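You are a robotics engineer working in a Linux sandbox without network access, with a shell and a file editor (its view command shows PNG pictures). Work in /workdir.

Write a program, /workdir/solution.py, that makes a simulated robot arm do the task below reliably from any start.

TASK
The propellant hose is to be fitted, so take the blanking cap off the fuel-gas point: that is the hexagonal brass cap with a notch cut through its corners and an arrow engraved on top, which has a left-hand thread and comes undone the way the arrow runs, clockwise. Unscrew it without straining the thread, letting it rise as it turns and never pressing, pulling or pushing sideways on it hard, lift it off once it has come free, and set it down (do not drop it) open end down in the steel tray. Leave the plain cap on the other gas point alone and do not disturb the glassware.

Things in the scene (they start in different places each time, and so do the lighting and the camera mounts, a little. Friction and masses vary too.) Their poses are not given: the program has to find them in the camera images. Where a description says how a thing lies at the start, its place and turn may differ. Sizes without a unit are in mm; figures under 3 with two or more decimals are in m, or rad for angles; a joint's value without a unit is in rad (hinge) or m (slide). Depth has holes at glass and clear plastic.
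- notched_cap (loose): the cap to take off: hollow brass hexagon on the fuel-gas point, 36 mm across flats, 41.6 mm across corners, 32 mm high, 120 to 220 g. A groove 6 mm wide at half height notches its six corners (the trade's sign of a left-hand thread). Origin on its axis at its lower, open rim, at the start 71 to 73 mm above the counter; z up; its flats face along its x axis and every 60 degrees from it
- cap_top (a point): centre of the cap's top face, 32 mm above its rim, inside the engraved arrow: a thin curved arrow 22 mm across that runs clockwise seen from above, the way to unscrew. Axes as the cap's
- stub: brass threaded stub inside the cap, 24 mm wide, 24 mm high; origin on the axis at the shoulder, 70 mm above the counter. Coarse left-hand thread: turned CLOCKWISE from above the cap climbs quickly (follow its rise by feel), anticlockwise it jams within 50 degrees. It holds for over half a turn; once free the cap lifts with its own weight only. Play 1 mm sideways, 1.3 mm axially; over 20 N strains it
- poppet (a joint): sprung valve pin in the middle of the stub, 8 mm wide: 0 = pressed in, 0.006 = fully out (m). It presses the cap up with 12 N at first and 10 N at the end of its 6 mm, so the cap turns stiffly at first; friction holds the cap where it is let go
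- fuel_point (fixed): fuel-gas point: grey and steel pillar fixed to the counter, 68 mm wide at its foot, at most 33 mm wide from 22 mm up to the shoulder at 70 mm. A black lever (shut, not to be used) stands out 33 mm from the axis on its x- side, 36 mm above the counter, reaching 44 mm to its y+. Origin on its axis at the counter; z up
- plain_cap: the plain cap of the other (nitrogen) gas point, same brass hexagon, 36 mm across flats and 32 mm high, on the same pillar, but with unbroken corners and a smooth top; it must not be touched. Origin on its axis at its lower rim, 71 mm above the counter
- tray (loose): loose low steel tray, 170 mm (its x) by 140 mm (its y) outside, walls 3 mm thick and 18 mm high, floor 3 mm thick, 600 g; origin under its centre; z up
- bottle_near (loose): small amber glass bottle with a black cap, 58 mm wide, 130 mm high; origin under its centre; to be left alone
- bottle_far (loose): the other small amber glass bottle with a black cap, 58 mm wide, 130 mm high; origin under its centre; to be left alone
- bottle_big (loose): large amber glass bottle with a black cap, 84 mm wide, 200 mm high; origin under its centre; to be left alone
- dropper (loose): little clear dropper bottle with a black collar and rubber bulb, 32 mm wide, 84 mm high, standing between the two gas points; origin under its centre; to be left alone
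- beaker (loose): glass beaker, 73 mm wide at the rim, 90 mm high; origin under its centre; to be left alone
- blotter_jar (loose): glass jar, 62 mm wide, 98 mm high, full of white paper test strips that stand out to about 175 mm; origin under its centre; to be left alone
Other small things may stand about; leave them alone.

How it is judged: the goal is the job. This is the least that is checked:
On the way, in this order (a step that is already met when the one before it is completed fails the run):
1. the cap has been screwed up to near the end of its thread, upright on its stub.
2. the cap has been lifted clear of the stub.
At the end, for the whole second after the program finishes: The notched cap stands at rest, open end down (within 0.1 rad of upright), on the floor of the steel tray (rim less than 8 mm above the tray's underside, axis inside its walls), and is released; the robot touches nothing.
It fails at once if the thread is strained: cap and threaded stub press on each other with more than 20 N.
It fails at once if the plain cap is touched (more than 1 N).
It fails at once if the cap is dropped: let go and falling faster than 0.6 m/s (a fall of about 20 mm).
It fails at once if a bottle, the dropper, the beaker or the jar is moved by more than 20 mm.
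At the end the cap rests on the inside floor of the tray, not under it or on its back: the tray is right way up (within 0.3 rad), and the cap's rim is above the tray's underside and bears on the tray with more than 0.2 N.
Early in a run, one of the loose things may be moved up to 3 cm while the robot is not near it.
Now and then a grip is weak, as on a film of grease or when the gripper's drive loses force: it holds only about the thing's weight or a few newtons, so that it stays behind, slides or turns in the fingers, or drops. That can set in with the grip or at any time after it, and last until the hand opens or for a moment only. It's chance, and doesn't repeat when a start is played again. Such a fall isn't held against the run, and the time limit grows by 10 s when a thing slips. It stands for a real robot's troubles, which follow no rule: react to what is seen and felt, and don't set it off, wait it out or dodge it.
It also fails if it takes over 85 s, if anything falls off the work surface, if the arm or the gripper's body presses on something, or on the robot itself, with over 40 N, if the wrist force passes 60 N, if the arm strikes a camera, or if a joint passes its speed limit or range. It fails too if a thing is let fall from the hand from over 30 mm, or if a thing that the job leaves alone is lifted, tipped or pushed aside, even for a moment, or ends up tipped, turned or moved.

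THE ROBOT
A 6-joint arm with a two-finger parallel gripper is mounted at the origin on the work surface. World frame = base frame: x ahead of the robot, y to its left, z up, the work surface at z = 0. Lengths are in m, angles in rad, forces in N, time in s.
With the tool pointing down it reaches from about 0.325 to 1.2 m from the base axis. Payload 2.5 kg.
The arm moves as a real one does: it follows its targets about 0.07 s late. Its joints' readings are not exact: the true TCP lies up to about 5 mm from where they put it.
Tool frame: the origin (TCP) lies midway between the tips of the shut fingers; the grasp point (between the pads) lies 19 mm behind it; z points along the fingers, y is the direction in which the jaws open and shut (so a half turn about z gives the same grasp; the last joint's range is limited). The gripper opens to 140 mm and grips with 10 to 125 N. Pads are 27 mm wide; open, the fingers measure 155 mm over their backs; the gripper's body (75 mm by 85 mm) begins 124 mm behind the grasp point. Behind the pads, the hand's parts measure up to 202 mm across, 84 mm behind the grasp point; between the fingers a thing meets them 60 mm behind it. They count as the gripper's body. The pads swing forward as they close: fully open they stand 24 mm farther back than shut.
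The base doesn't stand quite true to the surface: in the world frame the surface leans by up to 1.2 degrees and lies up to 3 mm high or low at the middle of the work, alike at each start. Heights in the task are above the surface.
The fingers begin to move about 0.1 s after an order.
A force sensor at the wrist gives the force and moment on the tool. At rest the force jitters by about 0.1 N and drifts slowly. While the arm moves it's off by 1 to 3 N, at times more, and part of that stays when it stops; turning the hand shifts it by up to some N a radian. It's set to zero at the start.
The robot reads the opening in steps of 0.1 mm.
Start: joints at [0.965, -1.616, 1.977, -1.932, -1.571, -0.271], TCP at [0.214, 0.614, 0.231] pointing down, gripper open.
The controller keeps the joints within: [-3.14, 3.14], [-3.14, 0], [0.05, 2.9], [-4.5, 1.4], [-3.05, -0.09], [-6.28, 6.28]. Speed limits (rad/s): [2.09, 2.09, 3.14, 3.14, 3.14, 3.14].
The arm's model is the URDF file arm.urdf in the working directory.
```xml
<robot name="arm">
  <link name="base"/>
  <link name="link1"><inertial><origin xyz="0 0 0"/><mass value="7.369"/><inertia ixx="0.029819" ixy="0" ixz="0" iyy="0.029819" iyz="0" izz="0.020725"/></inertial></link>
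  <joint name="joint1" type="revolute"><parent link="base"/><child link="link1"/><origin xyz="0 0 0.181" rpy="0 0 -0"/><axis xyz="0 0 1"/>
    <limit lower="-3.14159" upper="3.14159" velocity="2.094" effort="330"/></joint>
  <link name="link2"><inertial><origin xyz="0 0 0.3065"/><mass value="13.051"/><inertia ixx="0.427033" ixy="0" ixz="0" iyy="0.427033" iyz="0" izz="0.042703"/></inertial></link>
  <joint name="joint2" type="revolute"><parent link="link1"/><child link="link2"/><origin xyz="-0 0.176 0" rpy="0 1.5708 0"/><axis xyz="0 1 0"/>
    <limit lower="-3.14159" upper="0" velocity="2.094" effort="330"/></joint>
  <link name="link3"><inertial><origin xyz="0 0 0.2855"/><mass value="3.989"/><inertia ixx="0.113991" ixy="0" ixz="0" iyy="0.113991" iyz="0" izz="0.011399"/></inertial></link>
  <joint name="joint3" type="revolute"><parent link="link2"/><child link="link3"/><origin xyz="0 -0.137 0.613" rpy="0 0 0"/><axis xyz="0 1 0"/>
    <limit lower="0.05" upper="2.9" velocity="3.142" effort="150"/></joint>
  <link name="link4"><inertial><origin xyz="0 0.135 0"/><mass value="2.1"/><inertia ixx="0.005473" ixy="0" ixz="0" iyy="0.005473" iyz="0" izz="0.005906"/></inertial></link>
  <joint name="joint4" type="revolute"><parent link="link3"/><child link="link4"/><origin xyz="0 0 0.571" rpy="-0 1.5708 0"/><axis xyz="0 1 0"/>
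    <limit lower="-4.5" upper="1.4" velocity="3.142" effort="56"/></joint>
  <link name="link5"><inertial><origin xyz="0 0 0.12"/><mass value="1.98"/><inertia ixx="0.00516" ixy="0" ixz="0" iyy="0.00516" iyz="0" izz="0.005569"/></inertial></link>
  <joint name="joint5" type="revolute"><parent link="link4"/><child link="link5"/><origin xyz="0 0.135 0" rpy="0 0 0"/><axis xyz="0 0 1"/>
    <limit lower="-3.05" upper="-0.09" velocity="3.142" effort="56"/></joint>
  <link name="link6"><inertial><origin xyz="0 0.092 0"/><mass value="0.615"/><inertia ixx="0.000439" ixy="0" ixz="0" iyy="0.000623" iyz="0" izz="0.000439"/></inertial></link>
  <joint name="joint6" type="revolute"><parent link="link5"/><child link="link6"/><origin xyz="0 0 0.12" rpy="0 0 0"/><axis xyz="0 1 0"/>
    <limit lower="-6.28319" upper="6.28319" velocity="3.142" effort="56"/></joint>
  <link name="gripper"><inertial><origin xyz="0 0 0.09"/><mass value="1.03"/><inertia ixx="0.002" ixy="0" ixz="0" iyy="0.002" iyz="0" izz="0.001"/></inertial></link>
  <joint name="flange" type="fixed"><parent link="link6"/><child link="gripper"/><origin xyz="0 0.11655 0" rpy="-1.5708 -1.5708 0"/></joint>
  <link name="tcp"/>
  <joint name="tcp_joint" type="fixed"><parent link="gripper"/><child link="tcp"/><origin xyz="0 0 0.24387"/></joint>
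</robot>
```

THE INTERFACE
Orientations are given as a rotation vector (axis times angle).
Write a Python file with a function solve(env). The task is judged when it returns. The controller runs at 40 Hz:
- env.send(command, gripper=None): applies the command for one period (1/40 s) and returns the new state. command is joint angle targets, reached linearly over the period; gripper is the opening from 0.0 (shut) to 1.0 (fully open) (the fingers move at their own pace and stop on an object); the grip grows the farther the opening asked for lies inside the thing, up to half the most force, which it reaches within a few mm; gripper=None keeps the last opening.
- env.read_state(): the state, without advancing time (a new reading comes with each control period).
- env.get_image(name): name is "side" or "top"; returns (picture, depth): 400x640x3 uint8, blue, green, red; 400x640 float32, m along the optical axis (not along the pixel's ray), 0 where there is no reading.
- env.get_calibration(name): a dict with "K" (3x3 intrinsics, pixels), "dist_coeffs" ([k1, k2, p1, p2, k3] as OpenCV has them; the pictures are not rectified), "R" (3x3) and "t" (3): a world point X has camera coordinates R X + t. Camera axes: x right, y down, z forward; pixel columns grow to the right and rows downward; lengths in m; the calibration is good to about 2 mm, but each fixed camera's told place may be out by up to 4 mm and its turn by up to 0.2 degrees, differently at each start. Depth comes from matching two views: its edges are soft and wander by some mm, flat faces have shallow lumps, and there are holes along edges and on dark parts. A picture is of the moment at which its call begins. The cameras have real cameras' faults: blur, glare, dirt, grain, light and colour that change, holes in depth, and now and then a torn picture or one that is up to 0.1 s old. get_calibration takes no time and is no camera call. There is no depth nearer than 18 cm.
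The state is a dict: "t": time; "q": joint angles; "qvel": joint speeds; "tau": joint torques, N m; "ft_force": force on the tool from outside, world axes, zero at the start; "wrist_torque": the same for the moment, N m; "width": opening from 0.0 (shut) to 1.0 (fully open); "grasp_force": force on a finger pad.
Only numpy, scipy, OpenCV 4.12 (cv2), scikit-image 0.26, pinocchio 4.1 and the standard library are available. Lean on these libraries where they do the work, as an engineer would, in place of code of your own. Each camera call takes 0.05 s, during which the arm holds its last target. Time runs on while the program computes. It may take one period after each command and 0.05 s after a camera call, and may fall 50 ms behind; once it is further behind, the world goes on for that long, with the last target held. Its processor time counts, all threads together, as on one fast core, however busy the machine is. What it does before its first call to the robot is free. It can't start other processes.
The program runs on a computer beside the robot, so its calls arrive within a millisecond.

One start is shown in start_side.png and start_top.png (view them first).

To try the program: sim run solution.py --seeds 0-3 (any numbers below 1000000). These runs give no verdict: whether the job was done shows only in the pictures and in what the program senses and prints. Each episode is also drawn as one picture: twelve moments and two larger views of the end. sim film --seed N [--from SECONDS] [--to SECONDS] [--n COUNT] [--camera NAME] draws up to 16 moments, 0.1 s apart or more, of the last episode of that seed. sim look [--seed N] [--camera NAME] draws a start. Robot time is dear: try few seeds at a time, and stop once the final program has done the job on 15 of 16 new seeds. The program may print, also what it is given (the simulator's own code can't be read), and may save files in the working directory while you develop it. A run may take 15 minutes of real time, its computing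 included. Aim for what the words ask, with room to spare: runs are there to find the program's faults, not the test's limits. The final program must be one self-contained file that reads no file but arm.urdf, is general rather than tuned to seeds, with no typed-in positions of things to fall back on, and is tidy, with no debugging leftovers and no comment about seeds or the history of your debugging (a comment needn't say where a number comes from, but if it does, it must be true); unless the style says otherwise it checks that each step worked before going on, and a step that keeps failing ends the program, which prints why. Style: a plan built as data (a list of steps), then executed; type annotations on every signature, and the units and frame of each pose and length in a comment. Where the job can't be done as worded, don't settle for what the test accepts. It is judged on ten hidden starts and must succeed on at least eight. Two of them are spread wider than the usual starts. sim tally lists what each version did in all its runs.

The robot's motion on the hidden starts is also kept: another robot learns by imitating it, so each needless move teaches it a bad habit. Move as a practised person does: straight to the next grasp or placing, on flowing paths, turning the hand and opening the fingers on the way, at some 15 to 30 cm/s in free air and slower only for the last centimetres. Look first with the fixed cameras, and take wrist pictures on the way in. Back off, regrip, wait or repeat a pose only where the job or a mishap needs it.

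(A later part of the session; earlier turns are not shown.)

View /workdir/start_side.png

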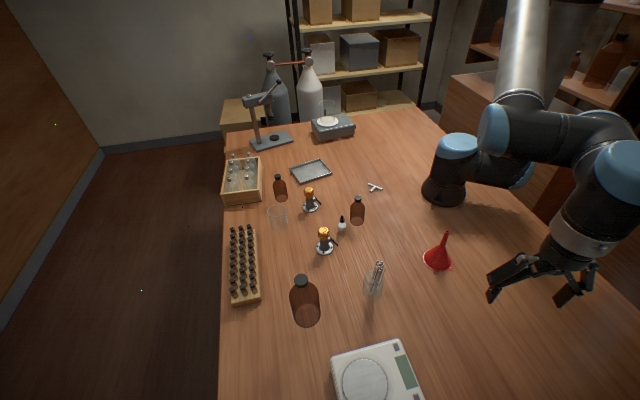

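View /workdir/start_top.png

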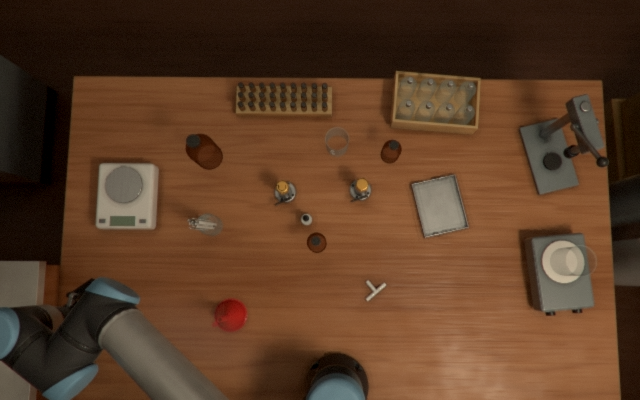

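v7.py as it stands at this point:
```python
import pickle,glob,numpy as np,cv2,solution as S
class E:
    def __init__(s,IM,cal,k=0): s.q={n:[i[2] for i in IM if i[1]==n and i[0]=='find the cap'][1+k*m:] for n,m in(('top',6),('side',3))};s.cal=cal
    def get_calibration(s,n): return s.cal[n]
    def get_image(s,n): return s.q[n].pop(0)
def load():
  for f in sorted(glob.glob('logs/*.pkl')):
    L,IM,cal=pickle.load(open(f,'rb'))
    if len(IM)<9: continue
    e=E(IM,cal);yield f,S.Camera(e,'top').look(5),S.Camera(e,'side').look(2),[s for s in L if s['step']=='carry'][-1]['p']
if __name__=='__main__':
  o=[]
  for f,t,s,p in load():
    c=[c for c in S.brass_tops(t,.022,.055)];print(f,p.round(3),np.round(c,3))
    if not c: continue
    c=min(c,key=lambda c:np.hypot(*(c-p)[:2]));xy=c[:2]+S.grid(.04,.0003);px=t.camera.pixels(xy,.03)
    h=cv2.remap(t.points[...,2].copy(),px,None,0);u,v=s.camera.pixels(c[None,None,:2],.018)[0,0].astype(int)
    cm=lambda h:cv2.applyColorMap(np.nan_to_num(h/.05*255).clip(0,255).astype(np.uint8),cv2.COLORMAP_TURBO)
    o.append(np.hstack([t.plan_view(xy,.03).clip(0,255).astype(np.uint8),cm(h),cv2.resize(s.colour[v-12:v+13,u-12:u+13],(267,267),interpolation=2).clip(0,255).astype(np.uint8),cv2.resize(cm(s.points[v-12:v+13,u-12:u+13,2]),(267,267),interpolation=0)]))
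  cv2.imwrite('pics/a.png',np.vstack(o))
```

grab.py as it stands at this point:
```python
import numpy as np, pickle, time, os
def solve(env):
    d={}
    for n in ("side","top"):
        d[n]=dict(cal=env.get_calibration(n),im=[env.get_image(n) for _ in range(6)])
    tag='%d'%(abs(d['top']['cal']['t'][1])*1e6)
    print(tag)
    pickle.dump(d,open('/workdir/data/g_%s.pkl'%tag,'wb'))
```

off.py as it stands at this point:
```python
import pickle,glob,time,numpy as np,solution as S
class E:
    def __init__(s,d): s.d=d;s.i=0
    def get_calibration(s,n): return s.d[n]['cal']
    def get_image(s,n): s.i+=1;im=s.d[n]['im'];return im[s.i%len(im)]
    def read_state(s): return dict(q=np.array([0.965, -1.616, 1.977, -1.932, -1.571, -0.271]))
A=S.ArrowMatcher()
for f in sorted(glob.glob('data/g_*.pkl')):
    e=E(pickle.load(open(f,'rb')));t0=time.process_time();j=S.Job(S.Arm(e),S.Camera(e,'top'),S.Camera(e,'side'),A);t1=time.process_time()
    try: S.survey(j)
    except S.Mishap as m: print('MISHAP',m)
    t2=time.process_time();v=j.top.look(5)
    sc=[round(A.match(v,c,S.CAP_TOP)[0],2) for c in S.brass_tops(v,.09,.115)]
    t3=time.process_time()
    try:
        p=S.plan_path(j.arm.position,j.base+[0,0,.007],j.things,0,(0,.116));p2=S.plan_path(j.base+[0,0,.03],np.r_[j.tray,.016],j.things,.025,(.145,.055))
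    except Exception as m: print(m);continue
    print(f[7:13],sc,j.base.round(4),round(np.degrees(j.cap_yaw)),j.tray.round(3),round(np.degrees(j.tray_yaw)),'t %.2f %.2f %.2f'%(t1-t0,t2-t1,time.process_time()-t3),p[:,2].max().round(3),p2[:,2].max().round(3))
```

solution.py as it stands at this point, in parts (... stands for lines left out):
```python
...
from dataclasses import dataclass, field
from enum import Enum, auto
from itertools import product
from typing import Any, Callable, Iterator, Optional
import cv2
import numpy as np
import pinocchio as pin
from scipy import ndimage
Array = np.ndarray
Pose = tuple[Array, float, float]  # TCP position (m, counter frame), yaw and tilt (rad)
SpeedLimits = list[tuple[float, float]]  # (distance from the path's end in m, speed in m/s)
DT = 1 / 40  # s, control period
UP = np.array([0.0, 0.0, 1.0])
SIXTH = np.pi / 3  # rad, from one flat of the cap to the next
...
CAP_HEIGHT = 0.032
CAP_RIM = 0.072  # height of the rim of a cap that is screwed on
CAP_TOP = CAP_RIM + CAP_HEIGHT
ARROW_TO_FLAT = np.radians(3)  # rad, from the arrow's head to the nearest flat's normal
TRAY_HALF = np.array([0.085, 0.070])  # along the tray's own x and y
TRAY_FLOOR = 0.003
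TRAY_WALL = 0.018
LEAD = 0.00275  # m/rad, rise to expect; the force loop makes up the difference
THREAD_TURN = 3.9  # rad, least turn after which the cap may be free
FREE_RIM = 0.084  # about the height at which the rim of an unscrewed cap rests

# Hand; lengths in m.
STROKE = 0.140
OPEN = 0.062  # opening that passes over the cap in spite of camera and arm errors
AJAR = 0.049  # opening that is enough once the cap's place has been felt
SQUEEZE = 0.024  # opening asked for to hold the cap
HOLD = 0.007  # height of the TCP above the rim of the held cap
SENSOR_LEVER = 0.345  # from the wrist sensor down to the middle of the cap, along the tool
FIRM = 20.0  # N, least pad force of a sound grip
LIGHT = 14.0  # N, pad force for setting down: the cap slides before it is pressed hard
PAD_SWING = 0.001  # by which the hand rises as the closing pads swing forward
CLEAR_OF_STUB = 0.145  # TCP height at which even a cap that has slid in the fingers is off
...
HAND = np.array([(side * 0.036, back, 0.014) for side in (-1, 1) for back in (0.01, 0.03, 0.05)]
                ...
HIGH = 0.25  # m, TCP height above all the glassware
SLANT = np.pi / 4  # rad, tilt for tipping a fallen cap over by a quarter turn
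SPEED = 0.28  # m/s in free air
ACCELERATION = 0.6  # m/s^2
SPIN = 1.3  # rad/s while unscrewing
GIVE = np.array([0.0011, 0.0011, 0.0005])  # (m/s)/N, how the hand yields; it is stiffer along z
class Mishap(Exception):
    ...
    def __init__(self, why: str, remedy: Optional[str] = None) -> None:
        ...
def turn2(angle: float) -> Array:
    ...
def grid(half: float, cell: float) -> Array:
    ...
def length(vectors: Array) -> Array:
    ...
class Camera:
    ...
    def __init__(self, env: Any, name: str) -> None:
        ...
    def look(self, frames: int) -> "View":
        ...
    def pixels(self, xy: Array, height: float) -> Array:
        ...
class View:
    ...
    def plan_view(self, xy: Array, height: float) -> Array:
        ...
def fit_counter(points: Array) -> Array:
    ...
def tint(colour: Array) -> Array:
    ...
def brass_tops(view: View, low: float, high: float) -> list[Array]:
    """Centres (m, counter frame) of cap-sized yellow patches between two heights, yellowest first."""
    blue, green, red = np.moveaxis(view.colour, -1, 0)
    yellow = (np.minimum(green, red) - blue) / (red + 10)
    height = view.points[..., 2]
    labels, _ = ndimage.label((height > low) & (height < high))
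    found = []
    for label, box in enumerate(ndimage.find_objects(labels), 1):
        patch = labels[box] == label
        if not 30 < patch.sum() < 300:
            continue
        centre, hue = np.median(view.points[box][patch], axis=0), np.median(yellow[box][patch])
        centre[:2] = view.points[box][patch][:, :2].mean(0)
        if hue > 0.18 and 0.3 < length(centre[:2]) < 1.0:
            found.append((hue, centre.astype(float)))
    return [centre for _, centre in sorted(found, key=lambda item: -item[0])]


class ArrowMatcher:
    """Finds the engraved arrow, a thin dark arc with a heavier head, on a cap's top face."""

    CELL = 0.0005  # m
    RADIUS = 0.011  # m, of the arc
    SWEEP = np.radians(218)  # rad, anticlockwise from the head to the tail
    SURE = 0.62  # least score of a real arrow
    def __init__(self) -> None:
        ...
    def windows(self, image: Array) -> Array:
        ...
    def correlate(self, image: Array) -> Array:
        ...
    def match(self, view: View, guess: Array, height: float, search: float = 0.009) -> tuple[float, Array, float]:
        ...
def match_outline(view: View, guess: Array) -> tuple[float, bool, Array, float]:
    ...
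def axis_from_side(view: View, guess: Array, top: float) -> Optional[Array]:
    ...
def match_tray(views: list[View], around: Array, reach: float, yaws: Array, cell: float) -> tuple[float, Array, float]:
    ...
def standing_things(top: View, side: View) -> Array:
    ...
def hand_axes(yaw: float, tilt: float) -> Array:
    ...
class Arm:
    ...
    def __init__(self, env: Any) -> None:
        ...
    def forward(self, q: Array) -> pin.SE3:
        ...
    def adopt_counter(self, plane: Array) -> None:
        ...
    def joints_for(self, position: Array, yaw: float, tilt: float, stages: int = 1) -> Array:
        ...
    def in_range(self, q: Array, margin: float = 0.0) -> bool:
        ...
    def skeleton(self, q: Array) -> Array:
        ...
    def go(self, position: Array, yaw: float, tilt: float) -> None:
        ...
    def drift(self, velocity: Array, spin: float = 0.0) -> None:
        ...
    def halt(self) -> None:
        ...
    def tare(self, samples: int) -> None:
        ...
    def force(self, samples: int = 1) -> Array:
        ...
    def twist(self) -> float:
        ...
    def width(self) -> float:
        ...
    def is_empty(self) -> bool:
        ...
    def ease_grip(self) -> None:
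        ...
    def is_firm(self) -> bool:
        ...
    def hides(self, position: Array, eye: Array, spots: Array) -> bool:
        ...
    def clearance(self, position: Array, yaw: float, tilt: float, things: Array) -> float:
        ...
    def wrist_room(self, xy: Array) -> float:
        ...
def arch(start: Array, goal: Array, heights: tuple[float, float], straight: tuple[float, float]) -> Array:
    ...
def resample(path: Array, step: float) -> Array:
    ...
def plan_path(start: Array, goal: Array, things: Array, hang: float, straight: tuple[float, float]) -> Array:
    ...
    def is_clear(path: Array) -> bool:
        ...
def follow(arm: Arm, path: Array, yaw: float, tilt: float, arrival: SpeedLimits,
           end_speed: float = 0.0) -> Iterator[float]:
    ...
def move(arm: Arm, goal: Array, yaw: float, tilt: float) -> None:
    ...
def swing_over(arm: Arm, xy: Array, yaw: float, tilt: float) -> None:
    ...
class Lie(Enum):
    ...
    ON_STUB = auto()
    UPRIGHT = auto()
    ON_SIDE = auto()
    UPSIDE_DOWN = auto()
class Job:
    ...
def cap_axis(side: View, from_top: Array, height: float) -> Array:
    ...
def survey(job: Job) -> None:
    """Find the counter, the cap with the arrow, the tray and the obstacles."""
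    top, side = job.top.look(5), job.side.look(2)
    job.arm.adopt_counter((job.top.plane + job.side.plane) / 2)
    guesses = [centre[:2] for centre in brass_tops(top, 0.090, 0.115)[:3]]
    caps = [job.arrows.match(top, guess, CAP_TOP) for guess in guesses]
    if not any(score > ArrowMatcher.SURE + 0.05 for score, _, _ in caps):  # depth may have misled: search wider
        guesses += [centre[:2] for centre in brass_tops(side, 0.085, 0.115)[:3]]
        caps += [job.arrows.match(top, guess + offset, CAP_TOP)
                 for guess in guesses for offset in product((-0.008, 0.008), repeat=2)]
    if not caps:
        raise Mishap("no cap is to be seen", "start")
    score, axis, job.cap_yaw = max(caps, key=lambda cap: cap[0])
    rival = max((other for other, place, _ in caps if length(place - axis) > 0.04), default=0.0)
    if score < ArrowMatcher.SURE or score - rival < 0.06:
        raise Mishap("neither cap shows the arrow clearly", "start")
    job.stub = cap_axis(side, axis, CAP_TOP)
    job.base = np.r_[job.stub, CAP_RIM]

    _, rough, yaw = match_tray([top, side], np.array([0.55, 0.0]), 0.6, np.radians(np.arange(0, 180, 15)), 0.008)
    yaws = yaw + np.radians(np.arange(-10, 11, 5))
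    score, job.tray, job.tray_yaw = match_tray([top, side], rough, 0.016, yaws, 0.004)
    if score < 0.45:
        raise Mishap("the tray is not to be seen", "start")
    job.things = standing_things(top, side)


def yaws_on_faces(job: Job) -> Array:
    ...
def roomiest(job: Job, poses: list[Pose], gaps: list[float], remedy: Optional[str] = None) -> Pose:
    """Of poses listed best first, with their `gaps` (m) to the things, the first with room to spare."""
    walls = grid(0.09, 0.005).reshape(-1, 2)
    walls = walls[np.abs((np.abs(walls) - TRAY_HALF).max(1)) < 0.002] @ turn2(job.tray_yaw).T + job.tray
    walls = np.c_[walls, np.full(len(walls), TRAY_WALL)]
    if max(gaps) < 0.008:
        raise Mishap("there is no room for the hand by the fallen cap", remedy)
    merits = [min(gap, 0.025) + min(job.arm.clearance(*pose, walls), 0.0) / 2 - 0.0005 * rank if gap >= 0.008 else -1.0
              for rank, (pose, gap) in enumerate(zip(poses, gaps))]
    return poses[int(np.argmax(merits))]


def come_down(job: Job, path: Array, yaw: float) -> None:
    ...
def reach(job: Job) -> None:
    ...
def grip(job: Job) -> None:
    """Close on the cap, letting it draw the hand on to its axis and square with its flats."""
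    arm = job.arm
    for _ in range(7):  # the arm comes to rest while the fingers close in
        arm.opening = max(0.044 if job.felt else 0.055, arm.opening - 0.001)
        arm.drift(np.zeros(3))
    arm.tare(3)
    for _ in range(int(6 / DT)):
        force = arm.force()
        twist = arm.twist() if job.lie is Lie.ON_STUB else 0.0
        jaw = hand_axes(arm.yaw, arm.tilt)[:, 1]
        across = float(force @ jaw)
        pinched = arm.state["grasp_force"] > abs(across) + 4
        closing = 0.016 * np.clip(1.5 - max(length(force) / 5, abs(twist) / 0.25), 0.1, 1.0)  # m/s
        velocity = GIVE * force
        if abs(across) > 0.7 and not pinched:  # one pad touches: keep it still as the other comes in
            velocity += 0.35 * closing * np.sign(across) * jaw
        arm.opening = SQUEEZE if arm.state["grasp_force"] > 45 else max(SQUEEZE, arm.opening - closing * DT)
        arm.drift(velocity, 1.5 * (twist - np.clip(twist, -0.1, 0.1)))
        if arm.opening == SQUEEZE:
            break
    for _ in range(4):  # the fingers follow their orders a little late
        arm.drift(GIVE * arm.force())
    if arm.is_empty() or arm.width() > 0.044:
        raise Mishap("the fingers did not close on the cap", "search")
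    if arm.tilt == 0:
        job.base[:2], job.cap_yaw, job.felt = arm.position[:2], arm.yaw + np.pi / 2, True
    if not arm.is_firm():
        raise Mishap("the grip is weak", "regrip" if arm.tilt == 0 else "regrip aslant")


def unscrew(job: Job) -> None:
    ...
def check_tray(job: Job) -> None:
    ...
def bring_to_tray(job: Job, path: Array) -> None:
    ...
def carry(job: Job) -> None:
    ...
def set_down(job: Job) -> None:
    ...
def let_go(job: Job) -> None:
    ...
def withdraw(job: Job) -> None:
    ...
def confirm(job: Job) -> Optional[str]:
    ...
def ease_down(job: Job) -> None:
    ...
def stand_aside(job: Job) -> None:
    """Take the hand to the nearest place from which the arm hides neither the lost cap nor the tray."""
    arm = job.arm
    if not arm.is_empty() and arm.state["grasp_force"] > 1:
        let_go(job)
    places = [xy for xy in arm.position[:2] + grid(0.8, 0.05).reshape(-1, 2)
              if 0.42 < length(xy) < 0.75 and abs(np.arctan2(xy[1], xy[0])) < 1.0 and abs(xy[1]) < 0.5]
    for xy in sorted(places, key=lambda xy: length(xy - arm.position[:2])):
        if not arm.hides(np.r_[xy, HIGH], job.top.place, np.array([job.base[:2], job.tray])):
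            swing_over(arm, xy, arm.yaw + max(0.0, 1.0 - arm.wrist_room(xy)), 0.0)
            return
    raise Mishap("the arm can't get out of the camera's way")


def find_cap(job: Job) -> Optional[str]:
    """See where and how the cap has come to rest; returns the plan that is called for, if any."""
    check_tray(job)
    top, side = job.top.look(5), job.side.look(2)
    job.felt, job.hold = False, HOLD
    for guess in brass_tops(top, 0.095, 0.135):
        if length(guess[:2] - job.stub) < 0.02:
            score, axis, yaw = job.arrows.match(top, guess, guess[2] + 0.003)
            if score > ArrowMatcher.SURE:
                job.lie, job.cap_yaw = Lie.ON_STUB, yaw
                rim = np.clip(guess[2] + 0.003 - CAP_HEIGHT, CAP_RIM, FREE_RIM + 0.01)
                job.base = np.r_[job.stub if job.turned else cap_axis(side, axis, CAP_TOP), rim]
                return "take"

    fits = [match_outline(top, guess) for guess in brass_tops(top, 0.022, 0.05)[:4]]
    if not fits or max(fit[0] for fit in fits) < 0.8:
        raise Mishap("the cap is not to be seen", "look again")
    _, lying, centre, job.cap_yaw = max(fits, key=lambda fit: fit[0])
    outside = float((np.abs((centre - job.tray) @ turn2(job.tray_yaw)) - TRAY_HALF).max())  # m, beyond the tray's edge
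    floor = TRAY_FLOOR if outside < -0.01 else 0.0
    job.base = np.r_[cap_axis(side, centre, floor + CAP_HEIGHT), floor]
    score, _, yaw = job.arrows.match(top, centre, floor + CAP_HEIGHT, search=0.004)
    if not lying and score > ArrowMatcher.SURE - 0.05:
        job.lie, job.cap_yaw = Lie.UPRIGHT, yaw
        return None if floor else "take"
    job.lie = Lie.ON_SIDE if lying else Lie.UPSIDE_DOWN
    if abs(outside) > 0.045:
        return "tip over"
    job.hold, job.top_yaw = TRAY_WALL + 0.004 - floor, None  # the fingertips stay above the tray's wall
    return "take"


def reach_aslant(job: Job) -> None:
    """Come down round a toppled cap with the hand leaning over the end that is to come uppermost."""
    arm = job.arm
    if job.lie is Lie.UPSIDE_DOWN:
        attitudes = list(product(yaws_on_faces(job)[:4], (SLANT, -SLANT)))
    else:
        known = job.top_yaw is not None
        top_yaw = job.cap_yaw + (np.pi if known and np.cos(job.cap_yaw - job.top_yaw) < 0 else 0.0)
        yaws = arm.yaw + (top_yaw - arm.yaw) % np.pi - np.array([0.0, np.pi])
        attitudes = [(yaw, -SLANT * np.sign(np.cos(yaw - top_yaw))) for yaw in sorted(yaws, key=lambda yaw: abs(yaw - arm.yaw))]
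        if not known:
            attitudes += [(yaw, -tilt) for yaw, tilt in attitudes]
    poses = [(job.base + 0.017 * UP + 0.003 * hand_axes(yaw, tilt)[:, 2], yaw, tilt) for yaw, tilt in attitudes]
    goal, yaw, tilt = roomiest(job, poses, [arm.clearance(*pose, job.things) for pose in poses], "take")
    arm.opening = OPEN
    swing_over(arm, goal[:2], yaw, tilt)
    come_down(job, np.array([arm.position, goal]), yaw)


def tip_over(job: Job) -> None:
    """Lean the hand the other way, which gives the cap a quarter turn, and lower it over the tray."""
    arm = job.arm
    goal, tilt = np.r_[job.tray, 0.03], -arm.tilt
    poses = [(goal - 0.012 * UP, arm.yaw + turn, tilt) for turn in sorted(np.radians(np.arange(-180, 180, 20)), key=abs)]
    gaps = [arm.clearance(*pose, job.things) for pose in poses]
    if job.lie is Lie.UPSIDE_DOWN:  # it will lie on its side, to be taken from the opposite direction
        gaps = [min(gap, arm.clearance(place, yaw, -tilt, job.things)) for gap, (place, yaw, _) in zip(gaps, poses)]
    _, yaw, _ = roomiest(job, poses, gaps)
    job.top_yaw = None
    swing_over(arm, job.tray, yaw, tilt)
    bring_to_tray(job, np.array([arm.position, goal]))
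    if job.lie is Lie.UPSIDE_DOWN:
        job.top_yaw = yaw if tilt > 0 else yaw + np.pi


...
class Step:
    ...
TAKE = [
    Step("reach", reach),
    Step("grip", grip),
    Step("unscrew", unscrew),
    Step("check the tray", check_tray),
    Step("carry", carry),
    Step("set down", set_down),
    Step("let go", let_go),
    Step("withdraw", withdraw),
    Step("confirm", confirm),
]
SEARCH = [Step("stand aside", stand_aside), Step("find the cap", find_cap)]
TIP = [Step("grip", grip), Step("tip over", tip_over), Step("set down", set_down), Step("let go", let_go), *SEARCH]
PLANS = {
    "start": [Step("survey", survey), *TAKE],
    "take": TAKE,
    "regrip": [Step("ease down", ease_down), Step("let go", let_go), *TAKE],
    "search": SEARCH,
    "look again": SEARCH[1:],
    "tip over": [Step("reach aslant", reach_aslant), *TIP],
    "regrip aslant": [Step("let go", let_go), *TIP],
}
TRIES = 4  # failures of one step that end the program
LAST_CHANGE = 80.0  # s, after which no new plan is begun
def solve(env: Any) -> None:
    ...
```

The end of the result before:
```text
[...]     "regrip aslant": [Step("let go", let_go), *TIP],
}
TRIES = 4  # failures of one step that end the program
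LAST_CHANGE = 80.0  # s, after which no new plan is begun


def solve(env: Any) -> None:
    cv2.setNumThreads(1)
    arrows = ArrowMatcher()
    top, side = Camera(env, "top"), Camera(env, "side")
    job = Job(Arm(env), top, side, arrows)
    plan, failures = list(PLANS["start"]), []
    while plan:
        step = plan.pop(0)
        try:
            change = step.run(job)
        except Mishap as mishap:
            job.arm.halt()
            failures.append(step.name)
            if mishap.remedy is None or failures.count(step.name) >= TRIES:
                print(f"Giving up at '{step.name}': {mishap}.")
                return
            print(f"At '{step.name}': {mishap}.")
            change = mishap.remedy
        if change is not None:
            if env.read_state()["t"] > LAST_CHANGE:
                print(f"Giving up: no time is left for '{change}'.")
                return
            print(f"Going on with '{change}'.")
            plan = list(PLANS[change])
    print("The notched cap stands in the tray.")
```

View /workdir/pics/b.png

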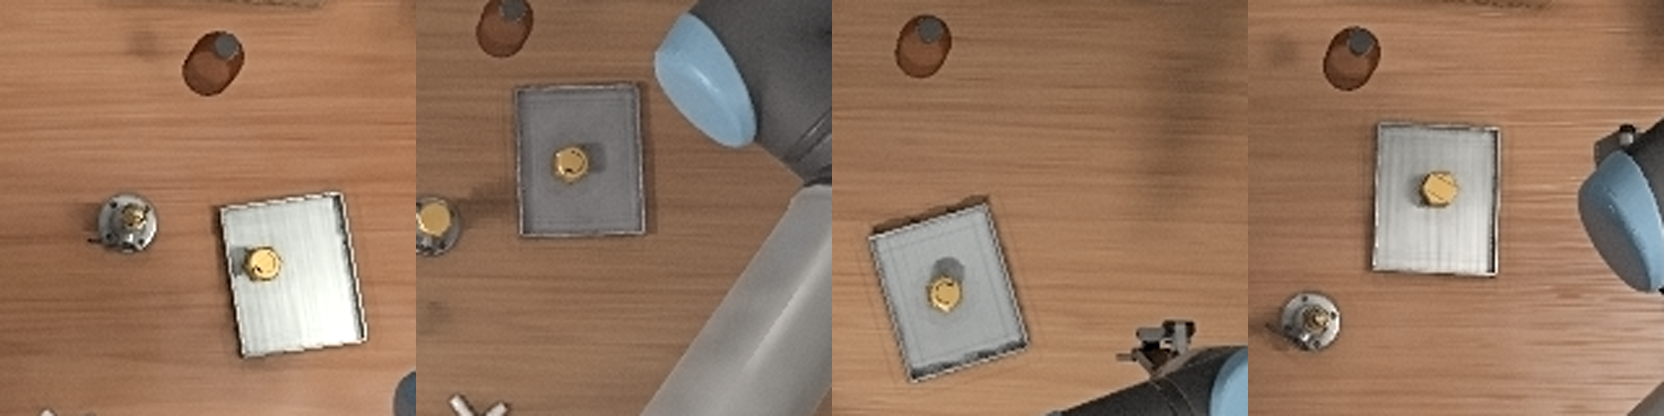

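```bash
cd /workdir; cat > v10.py <<'E'
from v7 import *
A=S.ArrowMatcher();o=[]
for f in sorted(glob.glob('logs/*.pkl')):
    L,IM,cal=pickle.load(open(f,'rb'))
    for k in range(4):
        try:
            if k<3: t=S.Camera(E(IM,cal,k),'top').look(5)
            else:
                e=E(IM,cal);e.q['top']=[IM[-2][2]];t=S.Camera(e,'top').look(1)
            c=S.brass_tops(t,.022,.05)[0]
        except Exception: continue
        r=S.match_outline(t,c)
        if r[1]: continue
        m=A.match(t,r[2],.035,.004)
        xy=S.grid(.02,.0005);col=t.plan_view(m[1]+xy,.035);g=np.log(col[...,1]+col[...,2]+10)
        ph=(np.arctan2(xy[...,1],xy[...,0])-m[2])%(2*np.pi);R=S.length(xy);ring=abs(R-.011)<.0012
        head=g[ring&((ph<.4)|(ph>6.1))].mean();arc=g[ring&(ph<3.6)].mean();gap=g[ring&(ph>4.3)&(ph<5.6)].mean();mid=g[R<.006].mean()
        print(len(o),f,k,'%.2f head %.3f arc %.3f gap %.3f'%(m[0],mid-head,mid-arc,mid-gap))
        o.append(t.plan_view(m[1]+S.grid(.03,.0003),.035).clip(0,255).astype(np.uint8))
while len(o)%7:o.append(o[0]*0)
cv2.imwrite('pics/a.png',np.vstack([np.hstack(o[i:i+7]) for i in range(0,len(o),7)]))
E
python3 v10.py
```

View /workdir/pics/a.png

```text
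0 logs/504658.pkl 0 0.77 head 0.319 arc 0.185 gap -0.037
1 logs/505235.pkl 1 0.46 head 0.080 arc 0.013 gap 0.004
2 logs/505235.pkl 3 0.81 head 0.172 arc 0.083 gap 0.006
3 logs/513687.pkl 1 0.64 head 0.177 arc 0.084 gap 0.002
4 logs/513687.pkl 3 0.64 head 0.182 arc 0.086 gap 0.002
5 logs/514275.pkl 2 0.32 head 0.096 arc 0.008 gap 0.032
6 logs/514275.pkl 3 0.76 head 0.306 arc 0.197 gap -0.042
7 logs/523090.pkl 0 0.77 head 0.202 arc 0.150 gap 0.022
8 logs/527182.pkl 0 0.52 head 0.114 arc 0.034 gap 0.023
9 logs/527182.pkl 1 0.50 head 0.113 arc 0.035 gap 0.022
10 logs/527182.pkl 3 0.52 head 0.111 arc 0.034 gap 0.019
11 logs/535378.pkl 1 0.54 head 0.132 arc 0.067 gap 0.010
12 logs/535378.pkl 3 0.54 head 0.135 arc 0.068 gap 0.004
13 logs/536715.pkl 0 0.70 head 0.198 arc 0.078 gap 0.011
14 logs/536715.pkl 3 0.71 head 0.191 arc 0.078 gap 0.013
```

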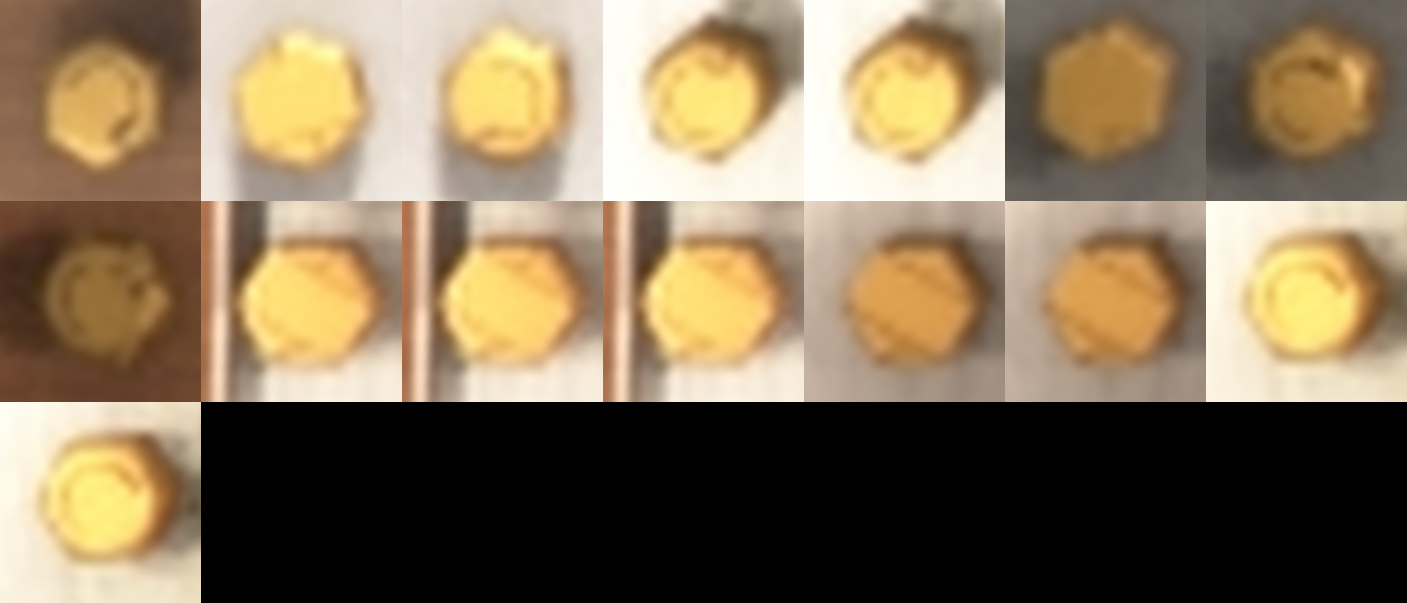

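```bash
cd /workdir; python3 - <<'E'
s=open('solution.py').read()
def rep(a,b,n=1):
    global s
    assert s.count(a)==n,(s.count(a),a);s=s.replace(a,b)
rep('SURE = 0.62','SURE = 0.59')
rep('ArrowMatcher.SURE - 0.05','ArrowMatcher.SURE')
rep('ArrowMatcher.SURE + 0.05','ArrowMatcher.SURE + 0.08')
rep('OPEN = 0.062','OPEN = 0.064')
rep('0.044 if job.felt else 0.055','AJAR - 0.005 if job.felt else OPEN - 0.007')
rep('''        attitudes = [(yaw, -SLANT * np.sign(np.cos(yaw - top_yaw))) for yaw in sorted(yaws, key=lambda yaw: abs(yaw - arm.yaw))]
''','''        yaws = yaws[np.argsort(np.abs(yaws - arm.yaw))]
        attitudes = [(yaw, -SLANT * np.sign(np.cos(yaw - top_yaw))) for yaw in yaws]
''')
rep('''    poses = [(goal - 0.012 * UP, arm.yaw + turn, tilt) for turn in sorted(np.radians(np.arange(-180, 180, 20)), key=abs)]
''','''    turns = sorted(np.radians(np.arange(-180, 180, 20)), key=abs)
    poses = [(goal - 0.012 * UP, arm.yaw + turn, tilt) for turn in turns]
''')
rep('''    """Of poses listed best first, with their `gaps` (m) to the things, the first with room to spare."""''','''    """Choose among poses, listed best first, by their `gaps` (m) to the things and by the tray's walls."""''')
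rep('''    places = [xy for''','''    places = [xy for''')
open('solution.py','w').write(s)
E
awk 'length>120{print FILENAME": "FNR}' solution.py; wc -l solution.py; sim run solution.py --seeds 100-107 | grep -v printed
```

```text
971 solution.py
seed 100: ran (17.71 s, 0.28 s of it while the program computed)
  peaks (forces smoothed over 0.04 s; joint_speed as a share of its limit): {'wrist_N': 7.93, 'joint_speed': 0.41}
    The notched cap stands in the tray.
seed 101: ran (17.48 s, 0.26 s of it while the program computed)
  peaks (forces smoothed over 0.04 s; joint_speed as a share of its limit): {'wrist_N': 10.76, 'joint_speed': 0.41}
    The notched cap stands in the tray.
seed 102: ran (17.47 s, 0.15 s of it while the program computed)
  peaks (forces smoothed over 0.04 s; joint_speed as a share of its limit): {'wrist_N': 6.54, 'joint_speed': 0.42}
    The notched cap stands in the tray.
seed 103: ran (16.97 s, 0.3 s of it while the program computed)
  peaks (forces smoothed over 0.04 s; joint_speed as a share of its limit): {'wrist_N': 7.8, 'joint_speed': 0.42}
    The notched cap stands in the tray.
seed 104: ran (17.44 s, 0.17 s of it while the program computed)
  peaks (forces smoothed over 0.04 s; joint_speed as a share of its limit): {'wrist_N': 11.55, 'joint_speed': 0.42}
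    The notched cap stands in the tray.
seed 105: ran (17.49 s, 0.27 s of it while the program computed)
  peaks (forces smoothed over 0.04 s; joint_speed as a share of its limit): {'wrist_N': 10.31, 'joint_speed': 0.41}
    The notched cap stands in the tray.
seed 106: ran (6.86 s, 4.16 s of it while the program computed)
  peaks (forces smoothed over 0.04 s; joint_speed as a share of its limit): {'wrist_N': 0.04, 'joint_speed': 0.0}
    At 'survey': neither cap shows the arrow clearly.
    Going on with 'start'.
    At 'survey': neither cap shows the arrow clearly.
    Going on with 'start'.
    At 'survey': neither cap shows the arrow clearly.
    Going on with 'start'.
    Giving up at 'survey': neither cap shows the arrow clearly.
seed 107: ran (17.72 s, 0.07 s of it while the program computed)
  peaks (forces smoothed over 0.04 s; joint_speed as a share of its limit): {'wrist_N': 12.33, 'joint_speed': 0.42}
    The notched cap stands in the tray.
seed 100 drawn, picture: /workdir/pics/film_68_100.png
seed 101 drawn, picture: /workdir/pics/film_68_101.png
seed 102 drawn, picture: /workdir/pics/film_68_102.png
seed 103 drawn, picture: /workdir/pics/film_68_103.png
seed 104 drawn, picture: /workdir/pics/film_68_104.png
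seed 105 drawn, picture: /workdir/pics/film_68_105.png
seed 107 drawn, picture: /workdir/pics/film_68_107.png
8 run
```

```bash
cd /workdir; grep -E '^(def|class) ' solution.py | sort | uniq -d; sim run grab.py --seeds 106 | tail -2; sed -i 's/range(6)/range(5 if n=="top" else 2)/' grab.py; sim run grab.py --seeds 200-239 | tail -1
cat > v11.py <<'E'
import pickle,glob,numpy as np,cv2,solution as S
class E:
    def __init__(s,d): s.d=d;s.i=0
    def get_calibration(s,n): return s.d[n]['cal']
    def get_image(s,n): s.i+=1;im=s.d[n]['im'];return im[s.i%len(im)]
def load():
  for f in sorted(glob.glob('data/g_*.pkl')):
    e=E(pickle.load(open(f,'rb')));yield f[7:-4][-6:],S.Camera(e,'top').look(5),S.Camera(e,'side').look(2)
if __name__=='__main__':
  A=S.ArrowMatcher();R=[]
  for f,t,s in load():
    cs=S.brass_tops(t,.09,.115)[:2];m=[A.match(t,c,.104) for c in cs];sc=sorted([a[0] for a in m])[::-1]+[0,0]
    R.append((sc[0]-sc[1],f,np.round([a[0] for a in m],2),[t.plan_view(c[:2]+S.grid(.03,.0003),.104) for c in cs]+[s.plan_view(c[:2]+S.grid(.04,.0004),.104) for c in cs],sc[0]))
  R.sort(key=lambda r:r[0])
  for r in R[:12]:print(r[1],r[2])
  print(np.sort([r[4] for r in R])[:10].round(2),[r[1] for r in R if len(r[2])<2])
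  R=[r for r in R if len(r[2])==2]
  cv2.imwrite('pics/a.png',np.vstack([np.hstack(R[i][3]+R[i+1][3]) for i in range(0,12,2)]).clip(0,255).astype(np.uint8))
E
python3 v11.py
```

View /workdir/pics/a.png

```text
    522390
1 run
40 run
537426 [0.76 0.6 ]
522390 [0.46 0.63]
528015 [0.54 0.71]
525209 [0.5 0.7]
531843 [0.81 0.6 ]
545340 [0.52 0.73]
534345 [0.57 0.8 ]
526538 [0.51 0.75]
524598 [0.52 0.77]
505235 [0.5  0.75]
537776 [0.43 0.68]
505142 [0.69 0.43]
[0.63 0.68 0.69 0.7  0.71 0.71 0.73 0.73 0.74 0.74] ['502907']
```

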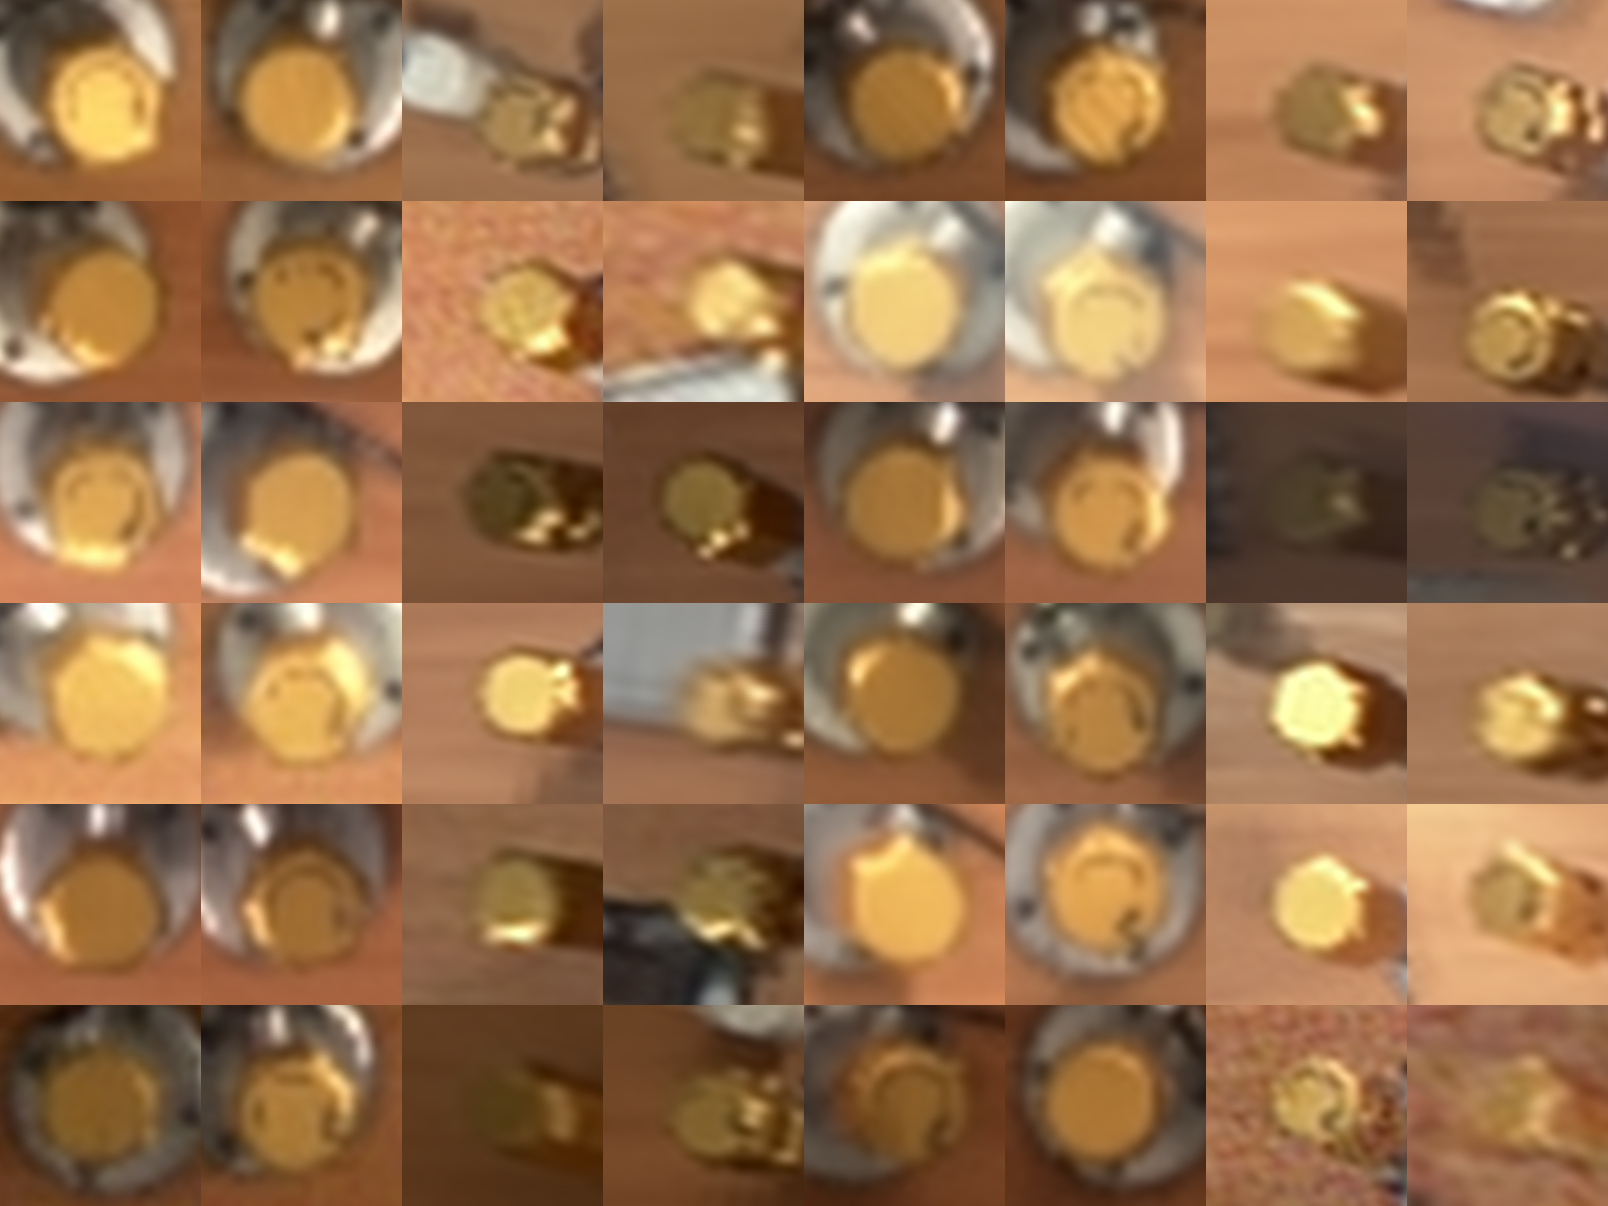

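```bash
cd /workdir; cat > v12.py <<'E'
from v11 import *
import v7
A=S.ArrowMatcher();D=[]
for f,t,s in load():
    cs=S.brass_tops(t,.09,.115)[:2]
    if len(cs)<2:
        print(f,cs,S.brass_tops(s,.085,.115),A.match(t,cs[0],.104));cv2.imwrite('pics/a.png',cv2.resize(np.hstack([t.colour[100:300,180:480].astype(np.uint8),cv2.applyColorMap(np.nan_to_num(t.points[100:300,180:480,2]*1700).clip(0,255).astype(np.uint8),20)]),None,fx=2.8,fy=2.8));continue
    cs.sort(key=lambda c:-A.match(t,c,.104)[0])
    D.append((f,[t.plan_view(c[:2]+S.grid(.014+.012,.0005),.104) for c in cs]))
def score(colour,clip,fl,pen,dark):
    light=np.log(np.maximum(colour[...,1]+colour[...,2],0)+10);m=len(colour)//2
    lev=np.percentile(light[m-14:m+15,m-14:m+15],60)
    if clip is not None: light=np.minimum(light,lev+clip)
    lines=cv2.morphologyEx(light,cv2.MORPH_BLACKHAT,cv2.getStructuringElement(cv2.MORPH_ELLIPSE,(17,17)))
    sh=S.tint(colour);br=np.median(sh[m-14:m+15,m-14:m+15],axis=(0,1));fo=np.clip(S.length(sh-br)/.04-1,0,1)
    def co(im): w=A.windows(im);return w@A.shapes/np.sqrt(w.var(-1,keepdims=True)+fl**2)
    sc=(dark*co(-light)+(1-dark)*co(lines))-pen*A.windows(fo).mean(-1,keepdims=True)
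    i=np.unravel_index(sc.argmax(),sc.shape);return sc.max(),i[2]*3,i[0],i[1]
ref=None
for v in [(None,.01,2,.5),(.02,.01,2,.5),(.0,.01,2,.5),(.02,.025,2,.5),(.02,.025,2,.2),(.02,.025,5,.3),(.05,.025,3,.3),(.02,.04,3,.3)]:
    r=np.array([[score(c,*v) for c in cs] for f,cs in D]);ref=r if ref is None else ref;a,p=r[:,0,0],r[:,1,0]
    print(v,'arrow',np.sort(a)[:4].round(2),'plain',np.sort(p)[-4:].round(2),'margin',np.sort(a-p)[:4].round(2),'dang %.1f %.1f %d'%((r-ref)[:,0,1].mean(),(r-ref)[:,0,1].std(),abs(r-ref)[:,0,1].max()),abs(r-ref)[:,0,2:].max())
E
python3 v12.py
```

View /workdir/pics/a.png

```text
502907 [array([0.43728182, 0.2251671 , 0.09890244])] [array([0.47403413, 0.04969325, 0.09798054]), array([0.43796644, 0.23293062, 0.10243569])] (0.8624948263168335, array([0.43578182, 0.2271671 ]), 0.8377580409572781)
(None, 0.01, 2, 0.5) arrow [0.63 0.68 0.69 0.7 ] plain [0.57 0.59 0.6  0.61] margin [0.15 0.16 0.17 0.2 ] dang 0.0 0.0 0 0.0
(0.02, 0.01, 2, 0.5) arrow [0.64 0.69 0.7  0.7 ] plain [0.57 0.59 0.6  0.61] margin [0.15 0.15 0.19 0.2 ] dang -0.1 0.5 3 1.0
(0.0, 0.01, 2, 0.5) arrow [0.65 0.69 0.7  0.71] plain [0.58 0.59 0.6  0.62] margin [0.16 0.16 0.18 0.21] dang -0.1 1.0 3 1.0
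(0.02, 0.025, 2, 0.5) arrow [0.59 0.59 0.66 0.66] plain [0.52 0.55 0.56 0.59] margin [0.12 0.15 0.18 0.19] dang -0.2 0.8 3 1.0
(0.02, 0.025, 2, 0.2) arrow [0.52 0.59 0.63 0.63] plain [0.5  0.54 0.54 0.6 ] margin [0.04 0.14 0.14 0.2 ] dang 0.6 1.4 6 1.0
(0.02, 0.025, 5, 0.3) arrow [0.55 0.58 0.59 0.63] plain [0.49 0.52 0.54 0.56] margin [0.08 0.19 0.21 0.23] dang 0.4 1.0 3 1.0
(0.05, 0.025, 3, 0.3) arrow [0.55 0.6  0.64 0.64] plain [0.5  0.54 0.54 0.59] margin [0.07 0.17 0.19 0.21] dang 0.4 1.0 3 1.0
(0.02, 0.04, 3, 0.3) arrow [0.44 0.52 0.52 0.55] plain [0.44 0.47 0.48 0.54] margin [0.03 0.15 0.17 0.19] dang 0.3 0.9 3 1.0
```

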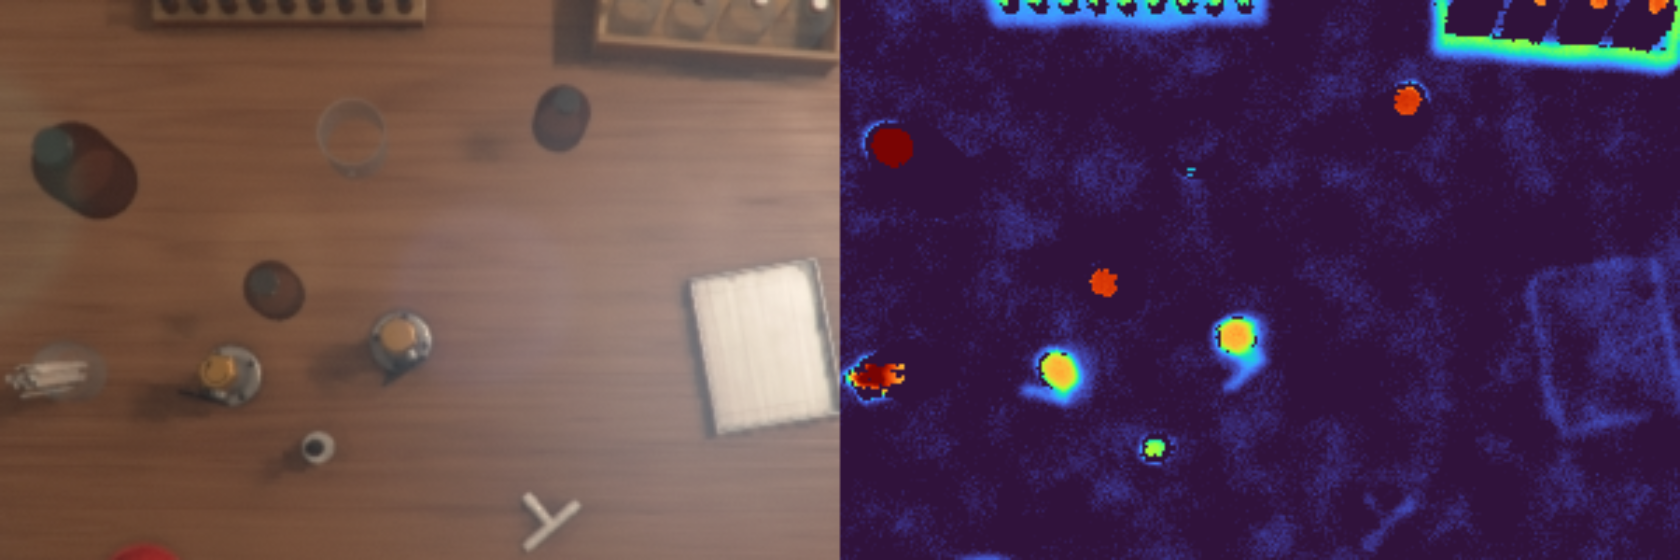

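```bash
cd /workdir; cat > v13.py <<'E'
from v11 import *
A=S.ArrowMatcher();D=[]
for f,t,s in load():
    cs=S.brass_tops(t,.09,.115)[:2]
    if len(cs)<2: continue
    cs.sort(key=lambda c:-A.match(t,c,.104)[0])
    D.append((f,[t.plan_view(c[:2]+S.grid(.014+.010,.0005),.104) for c in cs]))
ring=(S.length(S.grid(.014,.0005))[A.face]>.0128)
def score(colour,prior,outer):
    light=np.log(np.maximum(colour[...,1]+colour[...,2],0)+10);m=len(colour)//2
    lev=np.median(light[m-14:m+15,m-14:m+15]);light=np.minimum(light,lev+.02)
    lines=cv2.morphologyEx(light,cv2.MORPH_BLACKHAT,cv2.getStructuringElement(cv2.MORPH_ELLIPSE,(17,17)))
    sh=S.tint(colour);br=np.median(sh[m-14:m+15,m-14:m+15],axis=(0,1));fo=np.clip(S.length(sh-br)/.04-1,0,1)
    fo=np.maximum(fo,outer*np.clip((lev-light)/.25-1,0,1))
    sc=(A.correlate(-light)+A.correlate(lines))/2-2*A.windows(fo).mean(-1,keepdims=True)-prior*(S.length(S.grid(.01,.0005))[...,None]/.01)**2
    i=np.unravel_index(sc.argmax(),sc.shape);return sc.max(),i[2]*3,i[0],i[1]
ref=None
for v in [(0,0),(.1,0),(.2,0),(0,1),(.15,1),(.15,2)]:
    r=np.array([[score(c,*v) for c in cs] for f,cs in D]);ref=r if ref is None else ref;a,p=r[:,0,0],r[:,1,0]
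    print(v,'arrow',np.sort(a)[:4].round(2),'plain',np.sort(p)[-4:].round(2),'margin',np.sort(a-p)[:4].round(2),abs(r-ref)[:,0,1:].max(0),np.sort(np.hypot(r[:,0,2]-20,r[:,0,3]-20))[-4:]/2,np.median(np.hypot(r[:,1,2]-20,r[:,1,3]-20))/2)
E
python3 v13.py
```

```text
(0, 0) arrow [0.64 0.7  0.7  0.7 ] plain [0.57 0.58 0.61 0.61] margin [0.16 0.17 0.19 0.2 ] [0. 0. 0.] [5.09901951 5.14781507 5.52268051 7.51664819] 8.514693182963201
(0.1, 0) arrow [0.63 0.64 0.68 0.69] plain [0.48 0.48 0.52 0.54] margin [0.2  0.22 0.26 0.26] [3. 1. 0.] [5.02493781 5.09901951 5.14781507 7.51664819] 7.615773105863909
(0.2, 0) arrow [0.59 0.63 0.67 0.69] plain [0.43 0.45 0.48 0.49] margin [0.2  0.25 0.28 0.29] [3. 1. 1.] [4.71699057 5.02493781 5.09901951 7.01783442] 6.576473218982953
(0, 1) arrow [0.6  0.66 0.67 0.68] plain [0.53 0.55 0.55 0.57] margin [0.2  0.22 0.23 0.25] [0. 1. 1.] [5.09901951 5.14781507 5.52268051 7.51664819] 7.5
(0.15, 1) arrow [0.6  0.62 0.64 0.65] plain [0.42 0.45 0.48 0.49] margin [0.2  0.31 0.32 0.33] [3. 1. 1.] [4.71699057 5.02493781 5.09901951 7.01783442] 5.852349955359813
(0.15, 2) arrow [0.56 0.59 0.61 0.62] plain [0.42 0.45 0.46 0.47] margin [0.2  0.3  0.33 0.33] [3. 1. 1.] [4.71699057 5.02493781 5.09901951 7.01783442] 4.0
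```

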